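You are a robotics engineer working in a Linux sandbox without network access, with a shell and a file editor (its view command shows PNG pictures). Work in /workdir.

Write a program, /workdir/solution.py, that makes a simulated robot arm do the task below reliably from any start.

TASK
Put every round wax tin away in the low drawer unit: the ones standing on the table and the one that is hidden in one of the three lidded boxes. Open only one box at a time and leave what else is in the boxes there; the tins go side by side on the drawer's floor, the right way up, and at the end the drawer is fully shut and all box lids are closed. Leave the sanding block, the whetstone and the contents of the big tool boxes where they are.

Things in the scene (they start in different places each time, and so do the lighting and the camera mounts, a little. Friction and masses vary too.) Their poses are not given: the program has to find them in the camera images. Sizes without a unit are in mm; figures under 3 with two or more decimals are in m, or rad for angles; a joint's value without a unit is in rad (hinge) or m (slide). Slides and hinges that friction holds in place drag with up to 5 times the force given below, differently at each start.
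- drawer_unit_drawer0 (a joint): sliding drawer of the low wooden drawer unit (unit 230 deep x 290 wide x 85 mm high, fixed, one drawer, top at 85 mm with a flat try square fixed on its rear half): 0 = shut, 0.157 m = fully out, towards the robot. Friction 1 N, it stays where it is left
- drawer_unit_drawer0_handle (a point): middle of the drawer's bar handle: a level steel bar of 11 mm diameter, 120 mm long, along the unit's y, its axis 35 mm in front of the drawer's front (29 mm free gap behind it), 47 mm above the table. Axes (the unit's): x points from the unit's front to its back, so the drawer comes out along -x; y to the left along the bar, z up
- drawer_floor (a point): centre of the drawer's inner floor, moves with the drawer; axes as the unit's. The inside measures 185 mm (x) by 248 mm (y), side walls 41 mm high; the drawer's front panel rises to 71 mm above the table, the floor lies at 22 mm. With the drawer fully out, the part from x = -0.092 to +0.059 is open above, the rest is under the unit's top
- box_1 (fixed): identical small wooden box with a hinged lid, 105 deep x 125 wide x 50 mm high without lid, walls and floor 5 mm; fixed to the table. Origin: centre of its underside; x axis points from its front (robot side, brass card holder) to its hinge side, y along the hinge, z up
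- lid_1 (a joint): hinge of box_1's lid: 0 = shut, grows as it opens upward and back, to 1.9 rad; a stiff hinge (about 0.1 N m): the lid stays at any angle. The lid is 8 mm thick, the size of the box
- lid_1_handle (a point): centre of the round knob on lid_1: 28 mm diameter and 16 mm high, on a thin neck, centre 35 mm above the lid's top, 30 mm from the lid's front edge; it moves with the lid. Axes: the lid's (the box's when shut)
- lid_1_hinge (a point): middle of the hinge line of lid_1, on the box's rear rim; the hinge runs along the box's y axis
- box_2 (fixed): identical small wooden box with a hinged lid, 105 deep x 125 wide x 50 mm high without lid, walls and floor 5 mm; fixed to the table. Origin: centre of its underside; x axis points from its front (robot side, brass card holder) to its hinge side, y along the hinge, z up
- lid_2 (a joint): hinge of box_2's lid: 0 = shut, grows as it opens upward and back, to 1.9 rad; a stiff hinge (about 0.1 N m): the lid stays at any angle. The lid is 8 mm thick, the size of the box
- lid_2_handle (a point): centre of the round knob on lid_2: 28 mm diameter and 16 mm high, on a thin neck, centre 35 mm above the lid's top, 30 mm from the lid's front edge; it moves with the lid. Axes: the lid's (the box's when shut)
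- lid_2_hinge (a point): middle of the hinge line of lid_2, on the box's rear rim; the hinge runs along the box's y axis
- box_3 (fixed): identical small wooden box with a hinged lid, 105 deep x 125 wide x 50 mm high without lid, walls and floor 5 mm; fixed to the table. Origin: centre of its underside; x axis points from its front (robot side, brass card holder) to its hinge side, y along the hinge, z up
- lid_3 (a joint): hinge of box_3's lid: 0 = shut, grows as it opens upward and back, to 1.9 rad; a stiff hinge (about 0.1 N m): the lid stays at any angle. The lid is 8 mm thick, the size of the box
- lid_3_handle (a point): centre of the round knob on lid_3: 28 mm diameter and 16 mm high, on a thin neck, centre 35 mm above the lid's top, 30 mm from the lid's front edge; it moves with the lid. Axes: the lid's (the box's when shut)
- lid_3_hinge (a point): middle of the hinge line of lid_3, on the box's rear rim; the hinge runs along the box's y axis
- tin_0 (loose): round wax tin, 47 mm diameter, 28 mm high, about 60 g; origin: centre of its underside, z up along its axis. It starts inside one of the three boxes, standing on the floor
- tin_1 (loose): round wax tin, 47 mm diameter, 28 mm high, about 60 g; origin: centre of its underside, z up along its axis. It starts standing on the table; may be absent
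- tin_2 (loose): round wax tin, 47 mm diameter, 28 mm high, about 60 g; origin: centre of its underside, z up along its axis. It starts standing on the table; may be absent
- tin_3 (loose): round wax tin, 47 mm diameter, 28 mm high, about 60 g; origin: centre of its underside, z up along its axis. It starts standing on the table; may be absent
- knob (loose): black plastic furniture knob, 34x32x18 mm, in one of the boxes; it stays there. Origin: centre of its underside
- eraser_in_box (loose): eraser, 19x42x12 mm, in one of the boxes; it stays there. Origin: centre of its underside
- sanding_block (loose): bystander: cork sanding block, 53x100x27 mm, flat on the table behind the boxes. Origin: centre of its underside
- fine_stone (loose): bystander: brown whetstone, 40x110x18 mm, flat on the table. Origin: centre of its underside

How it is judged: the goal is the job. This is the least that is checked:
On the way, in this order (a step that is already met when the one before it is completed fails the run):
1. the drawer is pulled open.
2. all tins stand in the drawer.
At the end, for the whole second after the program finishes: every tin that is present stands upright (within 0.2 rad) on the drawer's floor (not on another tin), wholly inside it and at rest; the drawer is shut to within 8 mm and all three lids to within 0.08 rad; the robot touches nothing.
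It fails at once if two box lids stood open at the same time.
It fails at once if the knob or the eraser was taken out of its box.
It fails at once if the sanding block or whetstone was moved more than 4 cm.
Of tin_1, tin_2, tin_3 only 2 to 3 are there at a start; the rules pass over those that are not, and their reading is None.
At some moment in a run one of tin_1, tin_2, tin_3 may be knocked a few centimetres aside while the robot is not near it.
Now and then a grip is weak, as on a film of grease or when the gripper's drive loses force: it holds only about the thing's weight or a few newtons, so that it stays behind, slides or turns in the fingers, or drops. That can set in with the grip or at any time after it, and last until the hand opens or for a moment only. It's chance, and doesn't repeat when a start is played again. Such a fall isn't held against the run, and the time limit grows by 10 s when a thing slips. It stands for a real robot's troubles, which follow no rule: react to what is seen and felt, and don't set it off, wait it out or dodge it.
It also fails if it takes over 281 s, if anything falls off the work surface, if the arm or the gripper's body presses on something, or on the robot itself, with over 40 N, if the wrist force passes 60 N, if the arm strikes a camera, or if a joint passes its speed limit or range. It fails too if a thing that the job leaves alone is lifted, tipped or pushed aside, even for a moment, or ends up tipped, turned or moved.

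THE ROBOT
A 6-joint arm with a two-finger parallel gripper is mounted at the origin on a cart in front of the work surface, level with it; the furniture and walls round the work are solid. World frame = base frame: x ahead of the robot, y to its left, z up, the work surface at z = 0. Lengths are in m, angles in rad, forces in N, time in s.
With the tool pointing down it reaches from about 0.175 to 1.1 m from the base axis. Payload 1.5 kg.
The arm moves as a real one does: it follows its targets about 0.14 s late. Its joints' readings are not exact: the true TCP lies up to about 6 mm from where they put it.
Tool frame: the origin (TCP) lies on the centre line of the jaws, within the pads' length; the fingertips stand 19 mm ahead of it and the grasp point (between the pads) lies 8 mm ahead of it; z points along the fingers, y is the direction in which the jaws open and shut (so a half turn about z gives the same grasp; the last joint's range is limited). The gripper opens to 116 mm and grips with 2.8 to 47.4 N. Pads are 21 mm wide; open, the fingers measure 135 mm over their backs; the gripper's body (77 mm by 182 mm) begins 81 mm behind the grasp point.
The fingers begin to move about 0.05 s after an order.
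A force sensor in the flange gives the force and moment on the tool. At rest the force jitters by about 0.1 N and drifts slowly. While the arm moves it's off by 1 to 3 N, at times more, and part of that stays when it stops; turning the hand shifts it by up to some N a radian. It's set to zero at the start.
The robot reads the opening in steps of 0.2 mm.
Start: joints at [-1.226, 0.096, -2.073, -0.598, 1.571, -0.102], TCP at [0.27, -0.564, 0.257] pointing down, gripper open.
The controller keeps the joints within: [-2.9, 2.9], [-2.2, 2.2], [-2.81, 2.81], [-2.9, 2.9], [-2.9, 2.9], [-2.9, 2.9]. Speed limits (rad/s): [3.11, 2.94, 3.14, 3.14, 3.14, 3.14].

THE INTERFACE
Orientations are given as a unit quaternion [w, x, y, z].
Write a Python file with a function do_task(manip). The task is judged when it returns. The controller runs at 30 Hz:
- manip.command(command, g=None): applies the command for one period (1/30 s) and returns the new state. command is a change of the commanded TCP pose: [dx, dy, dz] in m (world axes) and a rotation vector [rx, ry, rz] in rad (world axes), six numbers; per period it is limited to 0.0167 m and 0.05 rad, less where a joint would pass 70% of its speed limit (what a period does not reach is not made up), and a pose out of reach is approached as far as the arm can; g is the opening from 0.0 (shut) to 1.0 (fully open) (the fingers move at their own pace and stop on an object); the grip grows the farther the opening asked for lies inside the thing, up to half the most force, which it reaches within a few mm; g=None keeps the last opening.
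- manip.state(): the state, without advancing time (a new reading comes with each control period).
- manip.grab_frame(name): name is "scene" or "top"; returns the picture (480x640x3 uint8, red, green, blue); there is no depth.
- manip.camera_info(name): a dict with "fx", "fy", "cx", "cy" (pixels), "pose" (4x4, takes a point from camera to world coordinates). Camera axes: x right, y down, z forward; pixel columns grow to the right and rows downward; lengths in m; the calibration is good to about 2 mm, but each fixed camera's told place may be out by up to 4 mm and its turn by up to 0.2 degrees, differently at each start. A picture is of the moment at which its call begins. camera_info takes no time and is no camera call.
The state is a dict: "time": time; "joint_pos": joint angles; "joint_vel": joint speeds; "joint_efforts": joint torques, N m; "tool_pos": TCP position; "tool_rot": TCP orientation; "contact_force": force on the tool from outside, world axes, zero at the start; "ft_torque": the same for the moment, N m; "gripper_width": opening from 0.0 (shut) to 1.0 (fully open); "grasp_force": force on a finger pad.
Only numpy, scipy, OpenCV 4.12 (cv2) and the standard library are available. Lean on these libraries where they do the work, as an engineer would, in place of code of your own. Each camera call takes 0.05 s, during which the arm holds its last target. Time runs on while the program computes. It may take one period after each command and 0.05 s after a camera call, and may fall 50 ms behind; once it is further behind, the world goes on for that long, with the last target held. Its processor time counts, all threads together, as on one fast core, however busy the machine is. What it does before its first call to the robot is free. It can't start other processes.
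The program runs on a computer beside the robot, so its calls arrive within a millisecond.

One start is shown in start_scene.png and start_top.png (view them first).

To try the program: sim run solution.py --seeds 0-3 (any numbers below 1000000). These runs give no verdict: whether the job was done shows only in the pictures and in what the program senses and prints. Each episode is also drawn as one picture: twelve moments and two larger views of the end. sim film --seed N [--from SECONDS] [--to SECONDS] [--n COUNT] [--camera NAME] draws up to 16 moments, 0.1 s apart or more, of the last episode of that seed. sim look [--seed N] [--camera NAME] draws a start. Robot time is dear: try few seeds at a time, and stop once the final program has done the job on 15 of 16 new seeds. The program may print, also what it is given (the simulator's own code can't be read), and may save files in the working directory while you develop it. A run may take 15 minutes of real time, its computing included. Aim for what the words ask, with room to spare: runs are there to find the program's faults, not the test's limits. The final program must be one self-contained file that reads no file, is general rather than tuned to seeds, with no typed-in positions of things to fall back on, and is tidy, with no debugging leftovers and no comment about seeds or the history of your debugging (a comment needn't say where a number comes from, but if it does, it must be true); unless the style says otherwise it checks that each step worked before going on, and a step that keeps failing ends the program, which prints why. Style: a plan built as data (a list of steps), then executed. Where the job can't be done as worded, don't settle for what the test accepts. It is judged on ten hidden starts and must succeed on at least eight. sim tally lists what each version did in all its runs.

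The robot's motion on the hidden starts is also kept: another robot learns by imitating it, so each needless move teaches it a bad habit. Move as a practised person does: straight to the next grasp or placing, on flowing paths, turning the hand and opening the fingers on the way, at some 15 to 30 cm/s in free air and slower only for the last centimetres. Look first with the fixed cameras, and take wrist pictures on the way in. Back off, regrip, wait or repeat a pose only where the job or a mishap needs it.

View /workdir/start_scene.png

View /workdir/start_top.png

```bash
cd /workdir; ls -la; sim --help; nproc; python3 -c "import cv2,scipy,numpy,sys;print(cv2.__version__,scipy.__version__,numpy.__version__,sys.version)"
```

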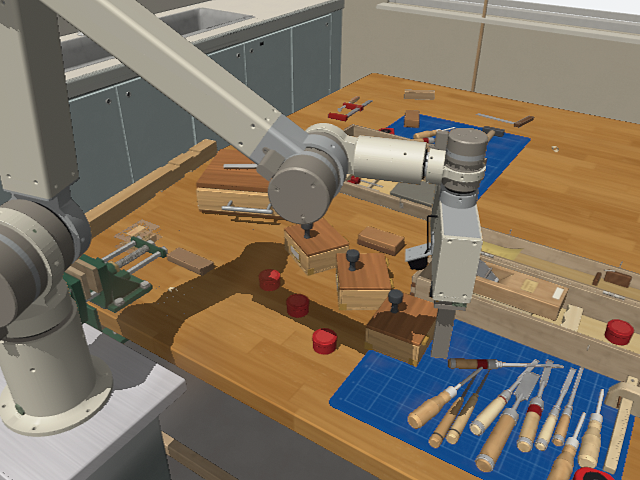

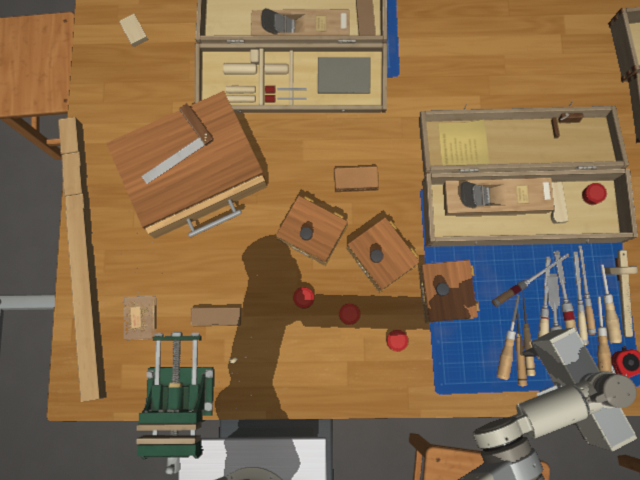

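```text
total 800
drwxr-xr-x  3 agent agent   4096 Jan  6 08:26 .
drwxr-xr-x 23 root  root    4096 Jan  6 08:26 ..
drwxr-xr-x  2 agent agent   4096 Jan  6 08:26 pics
-rw-r--r--  1 agent agent 457566 Jan  1  1970 start_scene.png
-rw-r--r--  1 agent agent 347946 Jan  1  1970 start_top.png
usage: sim [-h] {run,look,film,tally} ...

positional arguments:
  {run,look,film,tally}

options:
  -h, --help            show this help message and exit
4
4.12.0 1.16.1 2.3.5 3.13.15 (main, Aug  5 2026, 12:25:43) [GCC 15.3.0]
```

```bash
cd /workdir; for c in run look film tally; do sim $c --help; done; ls pics; sim tally
```

```text
usage: sim run [-h] [--seeds SEEDS] [--film] program

positional arguments:
  program

options:
  -h, --help     show this help message and exit
  --seeds SEEDS
  --film
usage: sim look [-h] [--seed SEED] [--camera CAMERA]

options:
  -h, --help       show this help message and exit
  --seed SEED
  --camera CAMERA
usage: sim film [-h] [--seed SEED] [--from START] [--to STOP] [--n N]
                [--camera CAMERA]

options:
  -h, --help       show this help message and exit
  --seed SEED
  --from START
  --to STOP
  --n N
  --camera CAMERA
usage: sim tally [-h] [program]

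positional arguments:
  program

options:
  -h, --help  show this help message and exit
no runs yet
```

```bash
cd /workdir; mkdir -p dev data; cat > dev/probe.py <<'E'
import numpy as np, cv2, os, pickle, time
def do_task(m):
    d={'state':m.state()}
    for n in ('top','scene'):
        d[n]=m.grab_frame(n); d[n+'_info']=m.camera_info(n)
    print(d['state']); print(d['top_info']); print(d['scene_info'])
    k=len([f for f in os.listdir('/workdir/data') if f.startswith('p')])
    pickle.dump(d,open('/workdir/data/p%d_%d.pkl'%(k,os.getpid()),'wb'))
E
sim run dev/probe.py --seeds 0-0; ls -la data pics; sim look --seed 1; sim look --seed 1 --camera wrist
```

```text
seed 0: ran (1.4 s)
  peaks (forces smoothed over 0.04 s; joint_speed as a share of its limit): {'wrist_N': 0.02, 'joint_speed': 0.0}
  printed:
    {'time': 0.0, 'joint_pos': array([-1.22650812,  0.0960135 , -2.07381569, -0.59747296,  1.57079977,
           -0.10252139]), 'joint_vel': array([ 0.00088311, -0.00047494, -0.00153191, -0.00017499, -0.00142393,
            0.00052128]), 'joint_efforts': array([ 1.61147683e-03, -2.87346737e+01,  1.62849136e+01, -2.36245885e+00,
           -7.28421946e-04,  2.40092371e-03]), 'tool_pos': array([ 0.26986886, -0.5632475 ,  0.25669302]), 'tool_rot': array([-4.82331749e-04,  8.46194323e-01, -5.32873868e-01, -6.12928515e-04]), 'contact_force': array([0., 0., 0.]), 'ft_torque': array([-6.23532577e-05, -8.77330256e-04,  5.30706196e-04]), 'grasp_force': 0.0, 'gripper_width': 0.9992932253059819}
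    {'fx': 611.362980332604, 'fy': 611.362980332604, 'cx': 313.2103596904427, 'cy': 241.2723461443119, 'pose': array([[ 0.00402596, -0.98553383,  0.16943101,  0.33941868],
           [-0.999989  , -0.00437517, -0.00168783, -0.14028812],
           [ 0.0024047 , -0.16942235, -0.98554061,  1.3782672 ],
           [ 0.        ,  0.        ,  0.        ,  1.        ]])}
    {'fx': 592.5748833280559, 'fy': 592.5748833280559, 'cx': 315.20836445928575, 'cy': 242.6450189014208, 'pose': array([[ 0.54992814, -0.45921898,  0.6976367 , -0.33422495],
           [-0.83478306, -0.27544243,  0.47672708, -0.76819109],
           [-0.02676337, -0.84454094, -0.53482177,  0.74832645],
           [ 0.        ,  0.        ,  0.        ,  1.        ]])}
1 run
data:
total 1812
drwxr-xr-x 2 agent agent    4096 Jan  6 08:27 .
drwxr-xr-x 5 agent agent    4096 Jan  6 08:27 ..
-rw-r--r-- 1 agent agent 1844553 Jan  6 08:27 p0_928.pkl

pics:
total 8
drwxr-xr-x 2 agent agent 4096 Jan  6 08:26 .
drwxr-xr-x 5 agent agent 4096 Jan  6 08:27 ..
picture: /workdir/pics/look_1.png
refused: cameras: scene, top
```

```bash
cd /workdir; sim run dev/probe.py --seeds 1-11 | grep -v '^ ' ; ls data; cat > dev/mont.py <<'E'
import pickle,glob,cv2,numpy as np
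fs=sorted(glob.glob('data/p*.pkl'),key=lambda f:int(f.split('/p')[1].split('_')[0]))
D=[pickle.load(open(f,'rb')) for f in fs]
print(fs)
for d in D: print(d['top_info']['pose'][:3,3],d['top_info']['fx'],d['scene_info']['pose'][:3,3])
for c in('top','scene'):
  for k in range(2):
    im=np.vstack([np.hstack([d[c] for d in D[k*6+r*3:k*6+r*3+3]]) for r in range(2)])
    cv2.imwrite(f'pics/m_{c}{k}.png',im[...,::-1])
E
python3 dev/mont.py
```

```text
seed 1: ran (1.52 s, 0.12 s of it while the program computed)
seed 2: ran (1.4 s)
seed 3: ran (1.5 s, 0.1 s of it while the program computed)
seed 4: ran (1.4 s)
seed 5: ran (1.47 s, 0.07 s of it while the program computed)
seed 6: ran (1.46 s, 0.06 s of it while the program computed)
seed 7: ran (1.4 s)
seed 8: ran (1.4 s)
seed 9: ran (1.4 s)
seed 10: ran (1.4 s)
seed 11: ran (1.4 s)
11 run
p0_928.pkl
p10_1043.pkl
p11_1051.pkl
p1_973.pkl
p2_980.pkl
p3_975.pkl
p4_982.pkl
p5_1008.pkl
p6_1011.pkl
p7_1014.pkl
p8_1022.pkl
p9_1035.pkl
['data/p0_928.pkl', 'data/p1_973.pkl', 'data/p2_980.pkl', 'data/p3_975.pkl', 'data/p4_982.pkl', 'data/p5_1008.pkl', 'data/p6_1011.pkl', 'data/p7_1014.pkl', 'data/p8_1022.pkl', 'data/p9_1035.pkl', 'data/p10_1043.pkl', 'data/p11_1051.pkl']
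[ 0.33941868 -0.14028812  1.3782672 ] 611.362980332604 [-0.33422495 -0.76819109  0.74832645]
[ 0.34166846 -0.15173368  1.37537144] 611.362980332604 [-0.31891908 -0.75039045  0.75291102]
[ 0.34167013 -0.15885242  1.39734474] 611.362980332604 [-0.3293468  -0.75887807  0.76302077]
[ 0.3261871  -0.15830179  1.40200591] 611.362980332604 [-0.33824902 -0.77010252  0.75890155]
[ 0.34344839 -0.15323658  1.37284331] 611.362980332604 [-0.32264494 -0.74746222  0.77277648]
[ 0.31723919 -0.15268968  1.40226388] 611.362980332604 [-0.32827659 -0.74179558  0.7504255 ]
[ 0.32590362 -0.17191259  1.40173139] 611.362980332604 [-0.31696942 -0.74200278  0.77395996]
[ 0.34349125 -0.14175107  1.37157478] 611.362980332604 [-0.34762013 -0.76317398  0.74653825]
[ 0.31615505 -0.14528215  1.39215684] 611.362980332604 [-0.35024748 -0.74992607  0.76981957]
[ 0.31357438 -0.15859589  1.39823762] 611.362980332604 [-0.3364639  -0.73710112  0.74984844]
[ 0.32969936 -0.15521994  1.40532914] 611.362980332604 [-0.34736266 -0.74884961  0.74773945]
[ 0.31924786 -0.15412701  1.37248345] 611.362980332604 [-0.34655704 -0.74498816  0.77076949]
```

View /workdir/pics/m_top0.png

View /workdir/pics/m_top1.png

View /workdir/pics/m_scene0.png

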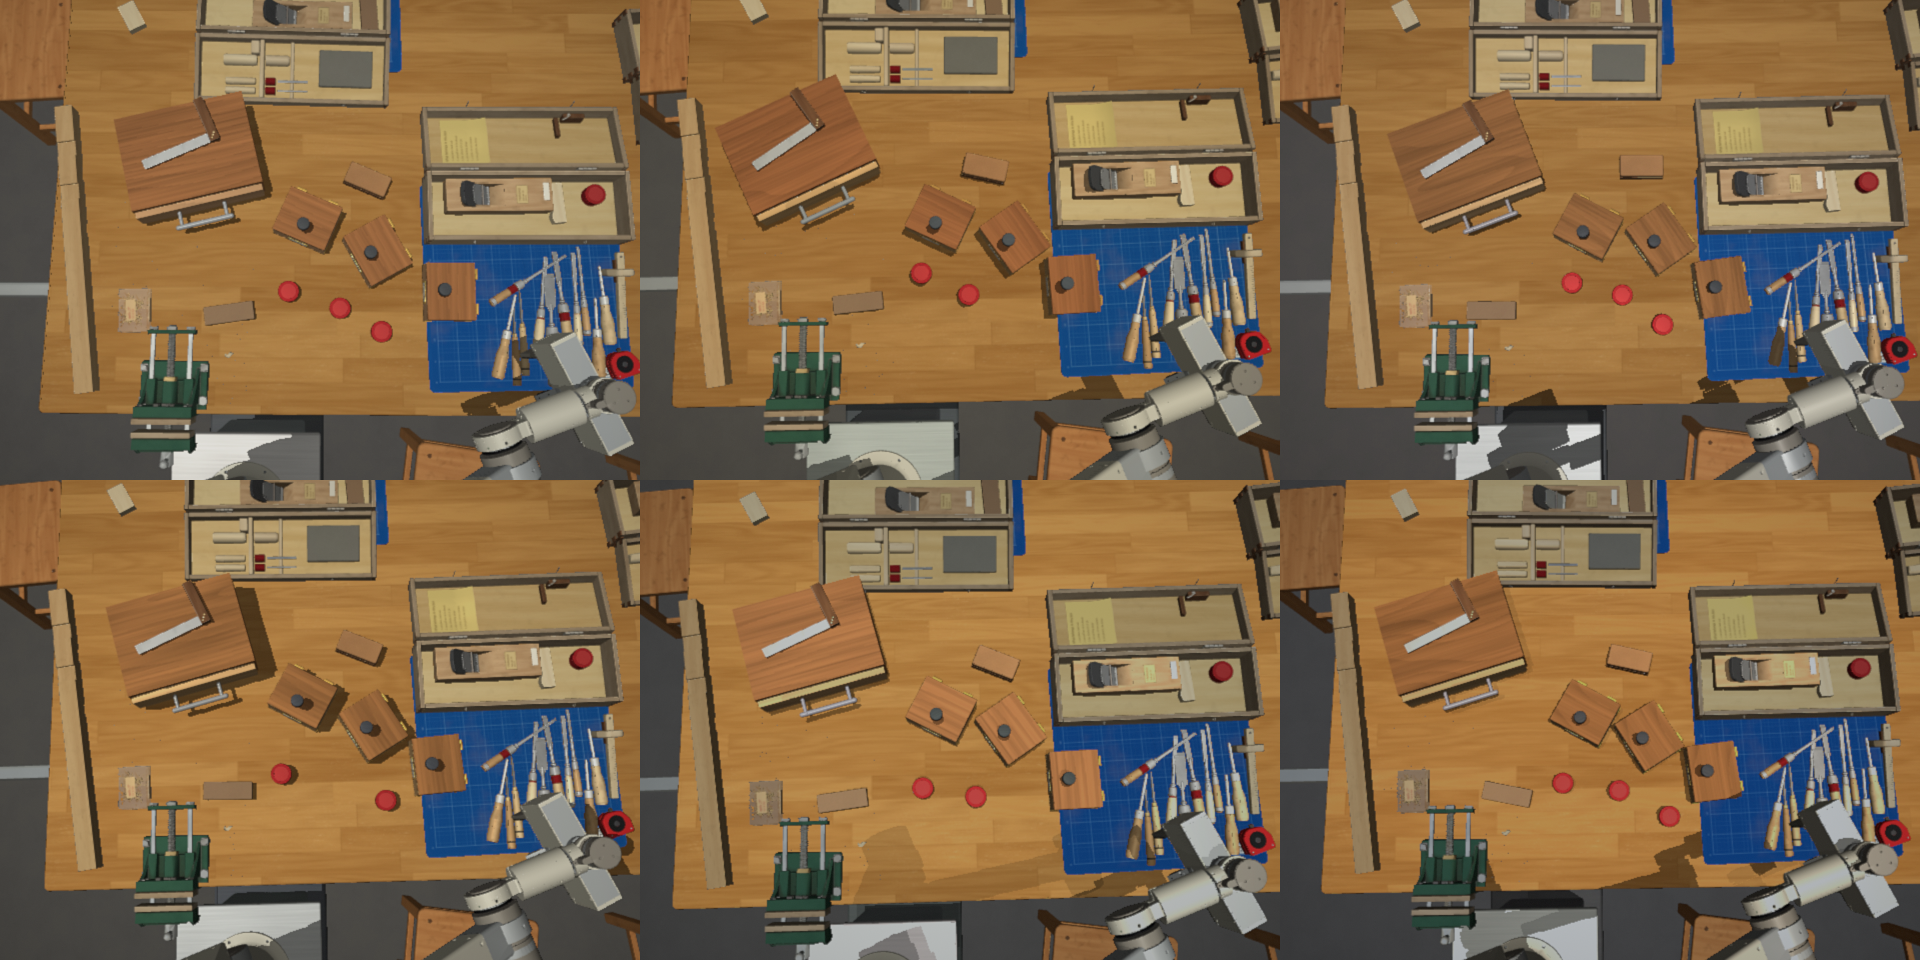

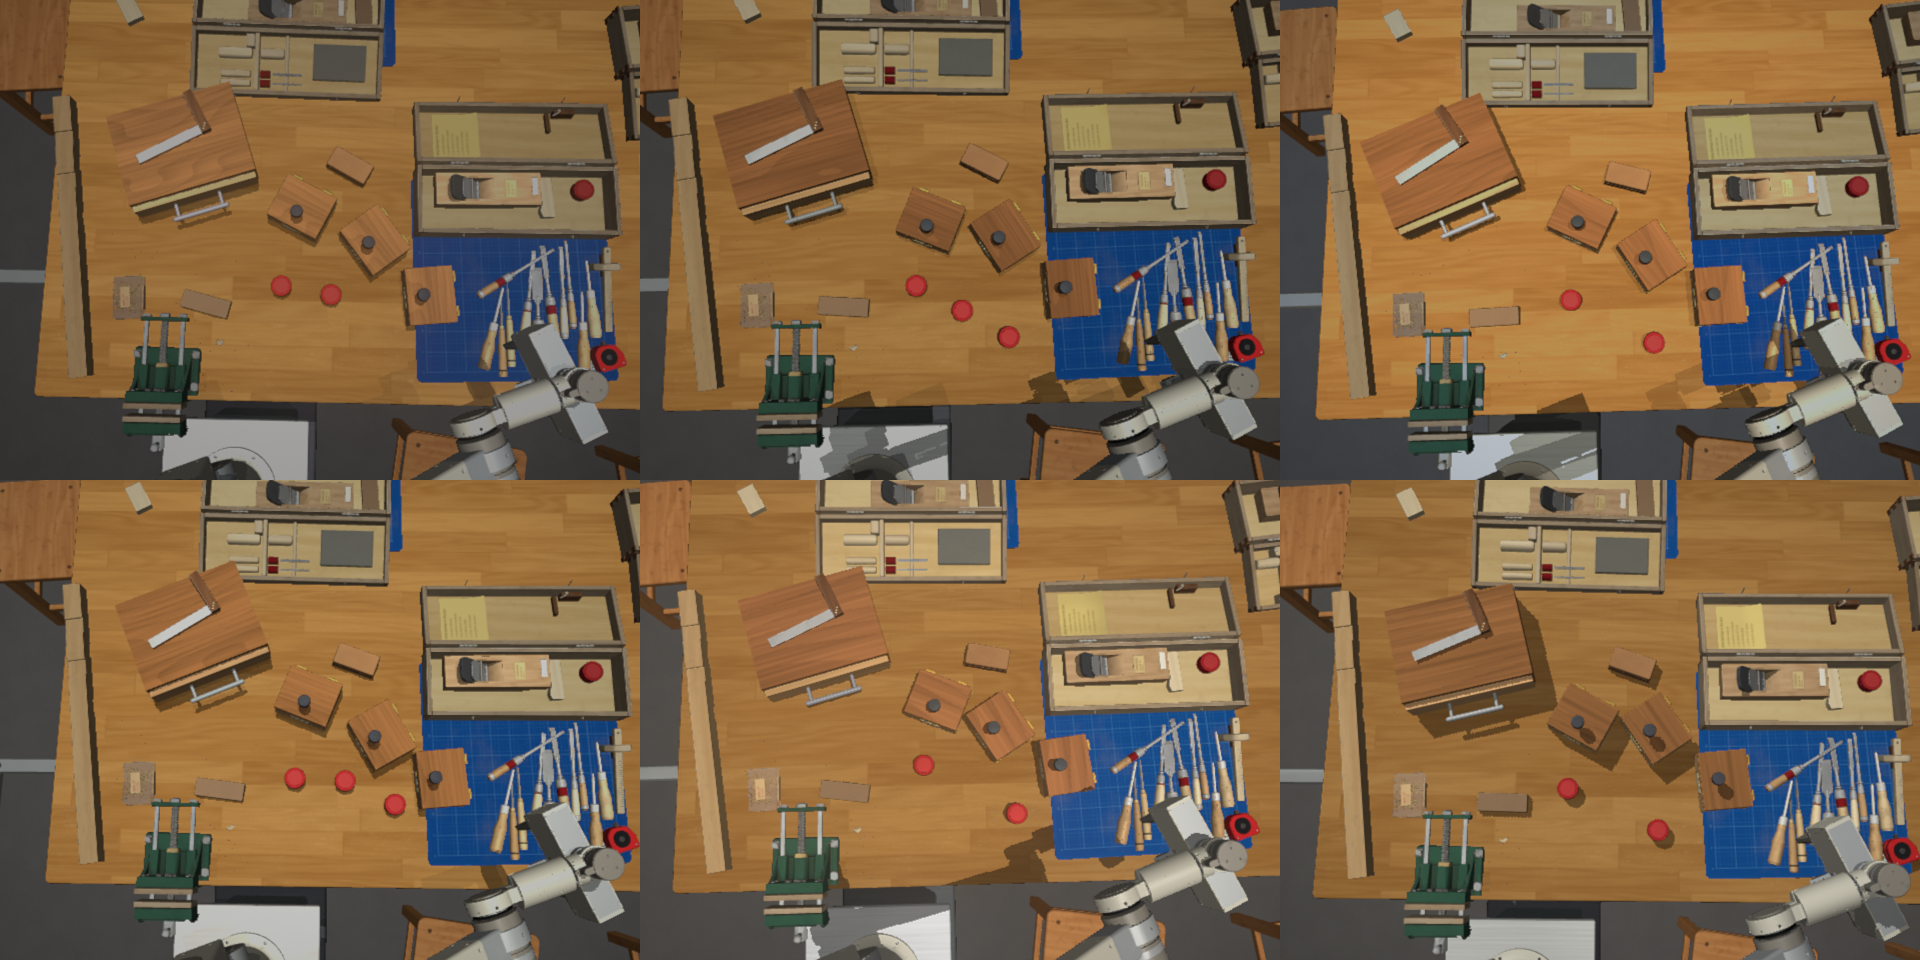

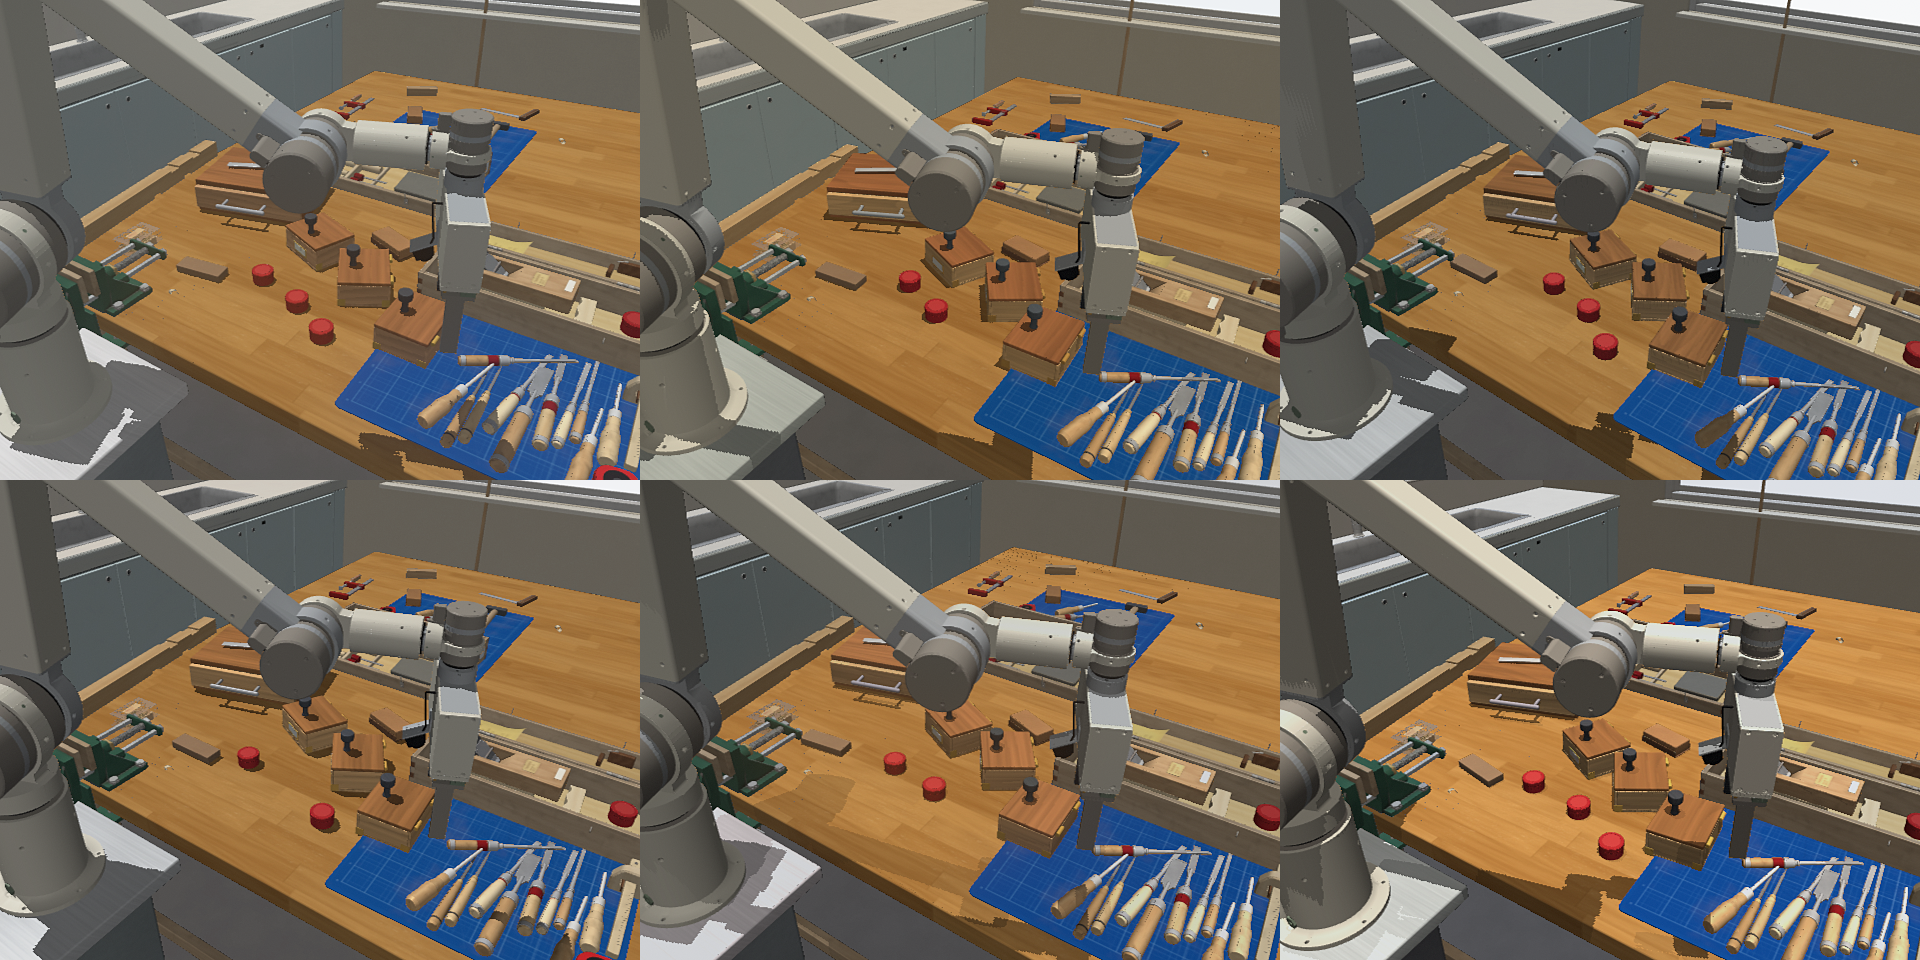

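```bash
cd /workdir; cat > dev/common.py <<'E'
import pickle,glob,cv2,numpy as np
fs=sorted(glob.glob('/workdir/data/p*.pkl'),key=lambda f:int(f.split('/p')[-1].split('_')[0]))
D=[pickle.load(open(f,'rb')) for f in fs]
def rect(img,info,z,x0,x1,y0,y1,res=0.001):
    xs=np.arange(x1,x0,-res); ys=np.arange(y1,y0,-res)
    X,Y=np.meshgrid(xs,ys,indexing='ij')
    P=np.stack([X,Y,np.full_like(X,z)],-1)
    T=info['pose']; c=(P-T[:3,3])@T[:3,:3]
    u=c[...,0]/c[...,2]*info['fx']+info['cx']; v=c[...,1]/c[...,2]*info['fy']+info['cy']
    return cv2.remap(img,u.astype('f4'),v.astype('f4'),cv2.INTER_CUBIC)
E
cat > dev/z.py <<'E'
from common import *
d=D[0]
cv2.imwrite('pics/z0.png',cv2.resize(d['top'][80:360,100:500],None,fx=4,fy=4,interpolation=cv2.INTER_CUBIC)[...,::-1])
d=D[5]
cv2.imwrite('pics/z1.png',cv2.resize(d['scene'][100:400,160:520],None,fx=4,fy=4,interpolation=cv2.INTER_CUBIC)[...,::-1])
E
python3 dev/z.py
```

View /workdir/pics/z0.png

View /workdir/pics/z1.png

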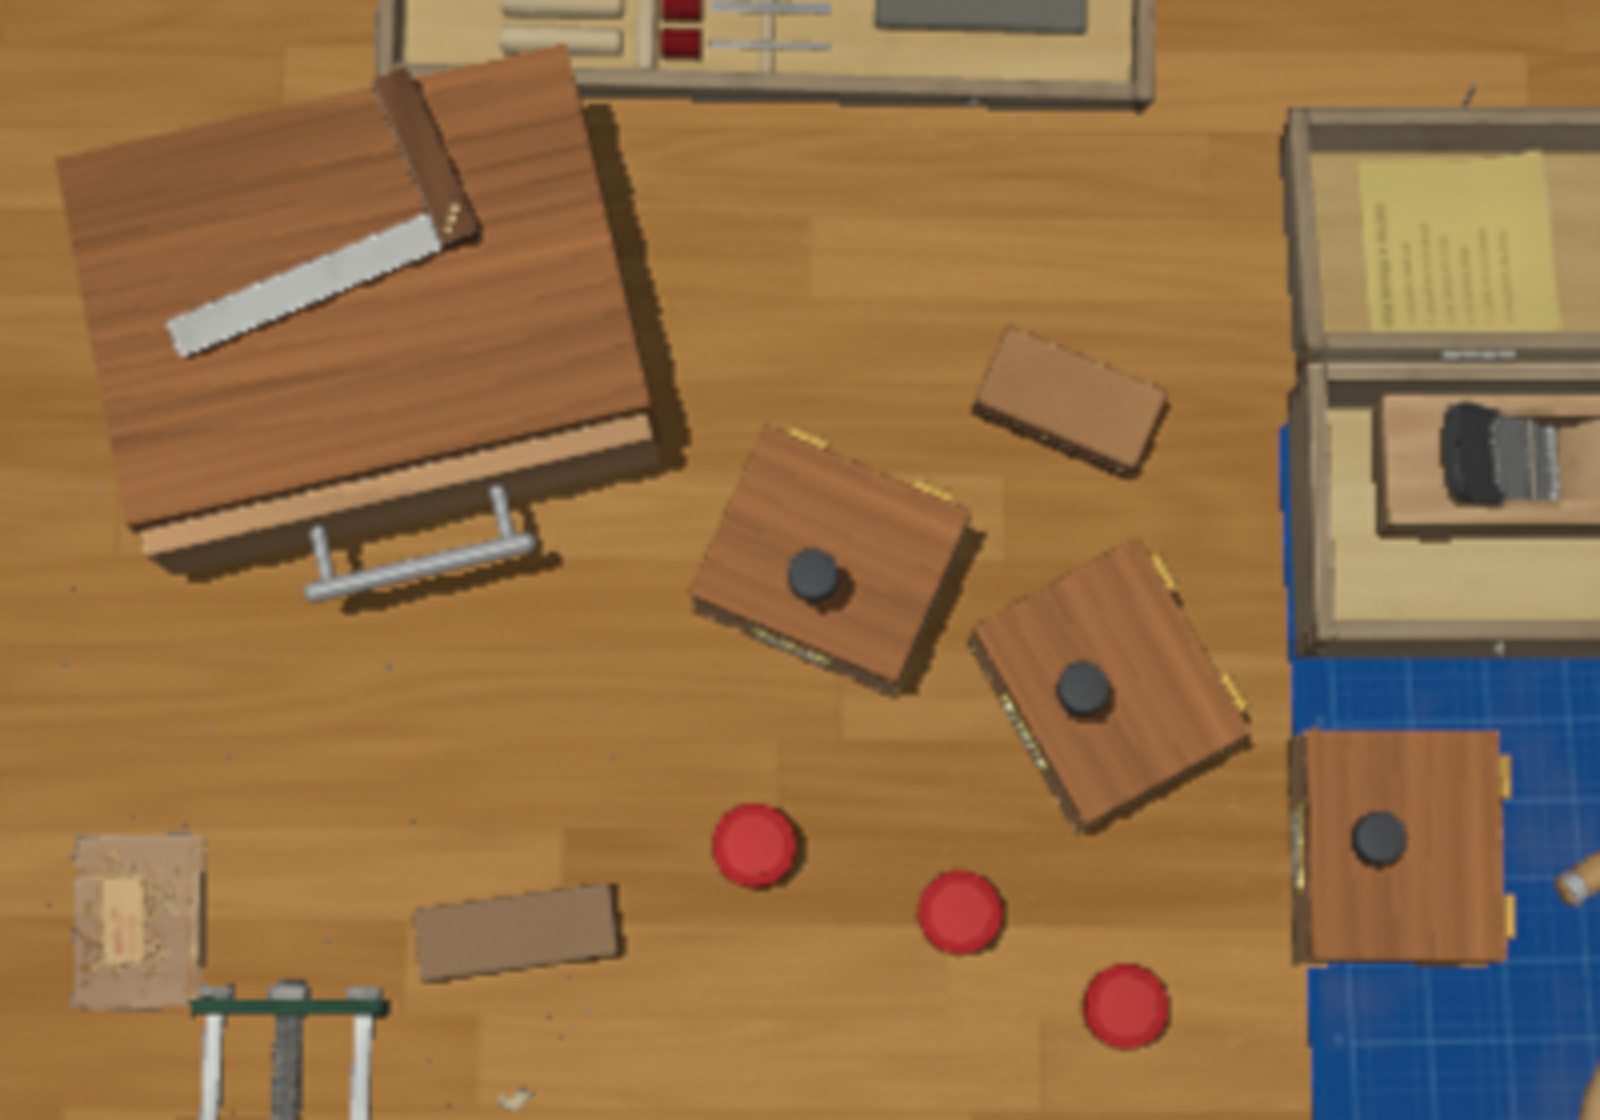

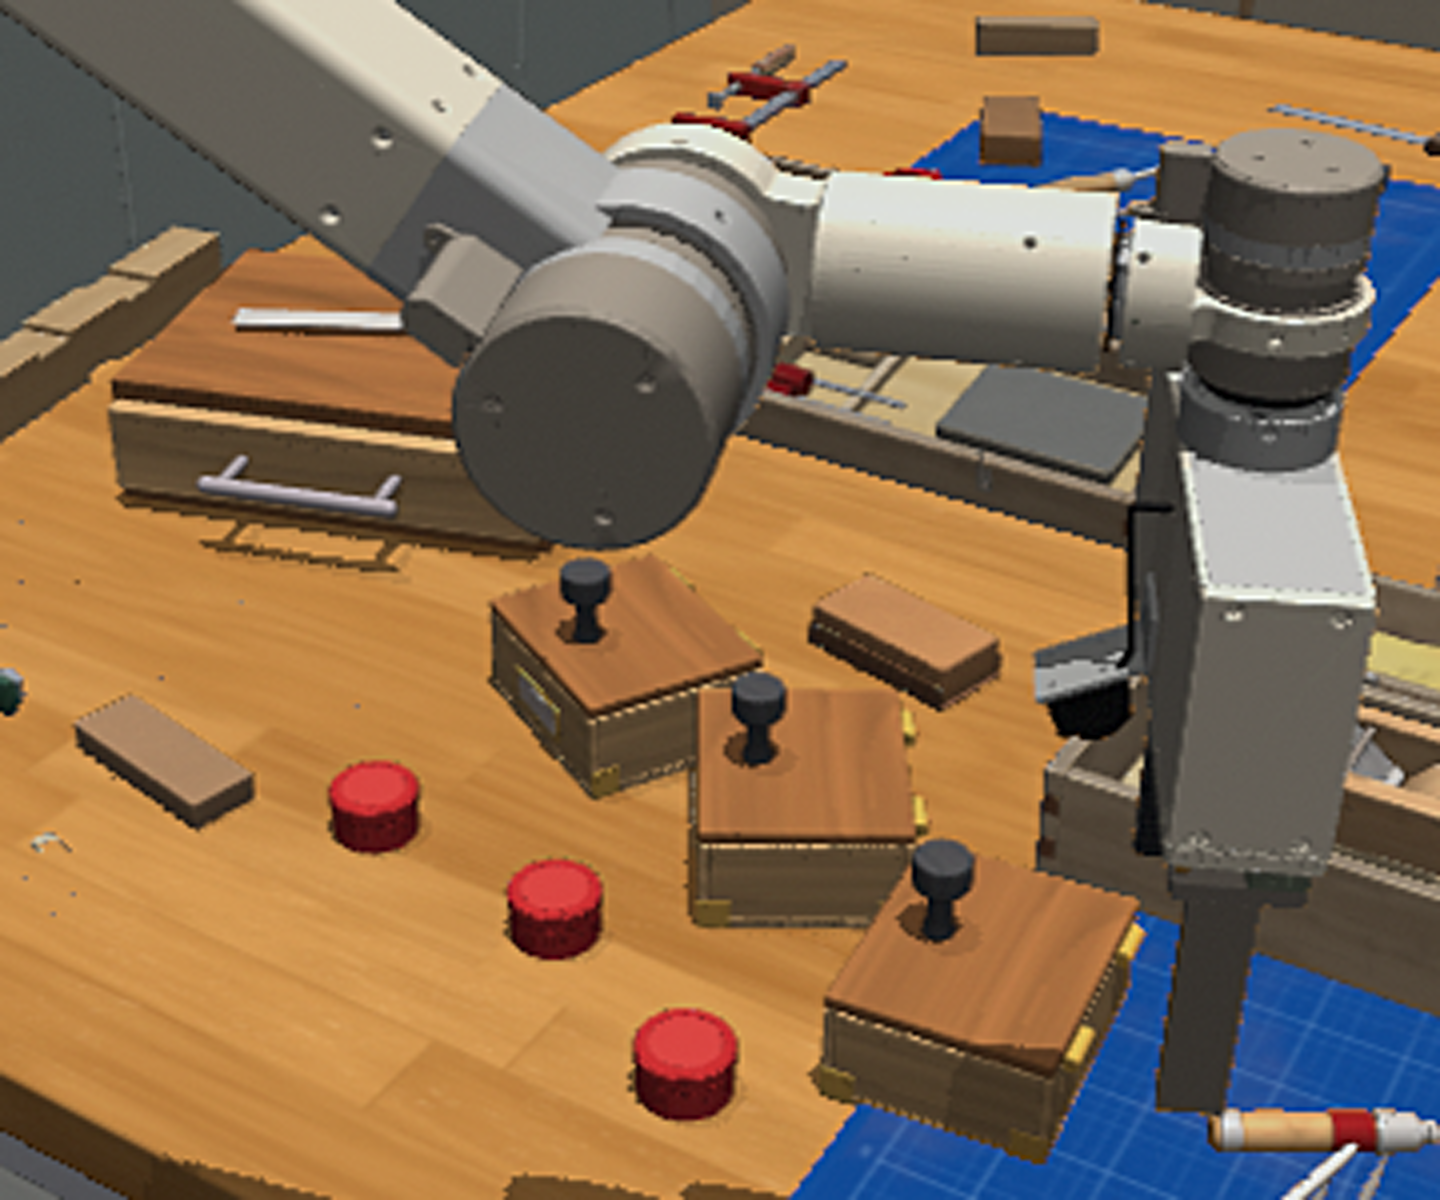

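```bash
cd /workdir; cat > dev/z.py <<'E'
from common import *
import copy
imgs=[(D[k]['top'],D[k]['top_info']) for k in (0,3,6,8,11)]+[(cv2.imread('start_top.png')[...,::-1],D[0]['top_info'])]
o=[];o2=[]
for im,inf in imgs:
    r=rect(im,inf,0.058,0.25,0.9,-0.55,0.38,0.0015).astype('f4')+1
    R,G,B=r[...,0],r[...,1],r[...,2]
    h=(G-B)/np.maximum(R-B,1)
    s=(r.max(2)-r.min(2))/r.max(2)
    o.append(np.clip((h-0.2)/0.6*255,0,255)); o2.append(s*255)
for n,oo in(('z0',o),('z1',o2)):
    cv2.imwrite(f'pics/{n}.png',np.vstack([np.hstack(oo[:3]),np.hstack(oo[3:])]).astype('u1'))
for d in D:
    im=d['top']; print([tuple(map(int,im[v,u])) for u,v in[(180,130),(300,130),(260,350)]])
E
python3 dev/z.py
```

View /workdir/pics/z0.png

View /workdir/pics/z1.png

```text
[(144, 97, 59), (159, 115, 62), (173, 129, 72)]
[(107, 68, 39), (164, 117, 62), (167, 120, 63)]
[(141, 96, 59), (167, 123, 68), (163, 120, 67)]
[(157, 105, 61), (182, 133, 73), (177, 129, 70)]
[(159, 106, 63), (173, 123, 65), (163, 120, 65)]
[(136, 89, 51), (169, 118, 61), (180, 130, 69)]
[(148, 101, 60), (157, 115, 63), (158, 115, 63)]
[(29, 19, 11), (158, 115, 61), (153, 110, 58)]
[(114, 76, 47), (177, 122, 62), (184, 139, 73)]
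[(153, 101, 58), (171, 125, 68), (172, 125, 66)]
[(165, 108, 66), (165, 118, 64), (172, 124, 69)]
[(139, 94, 56), (152, 109, 58), (167, 123, 68)]
```

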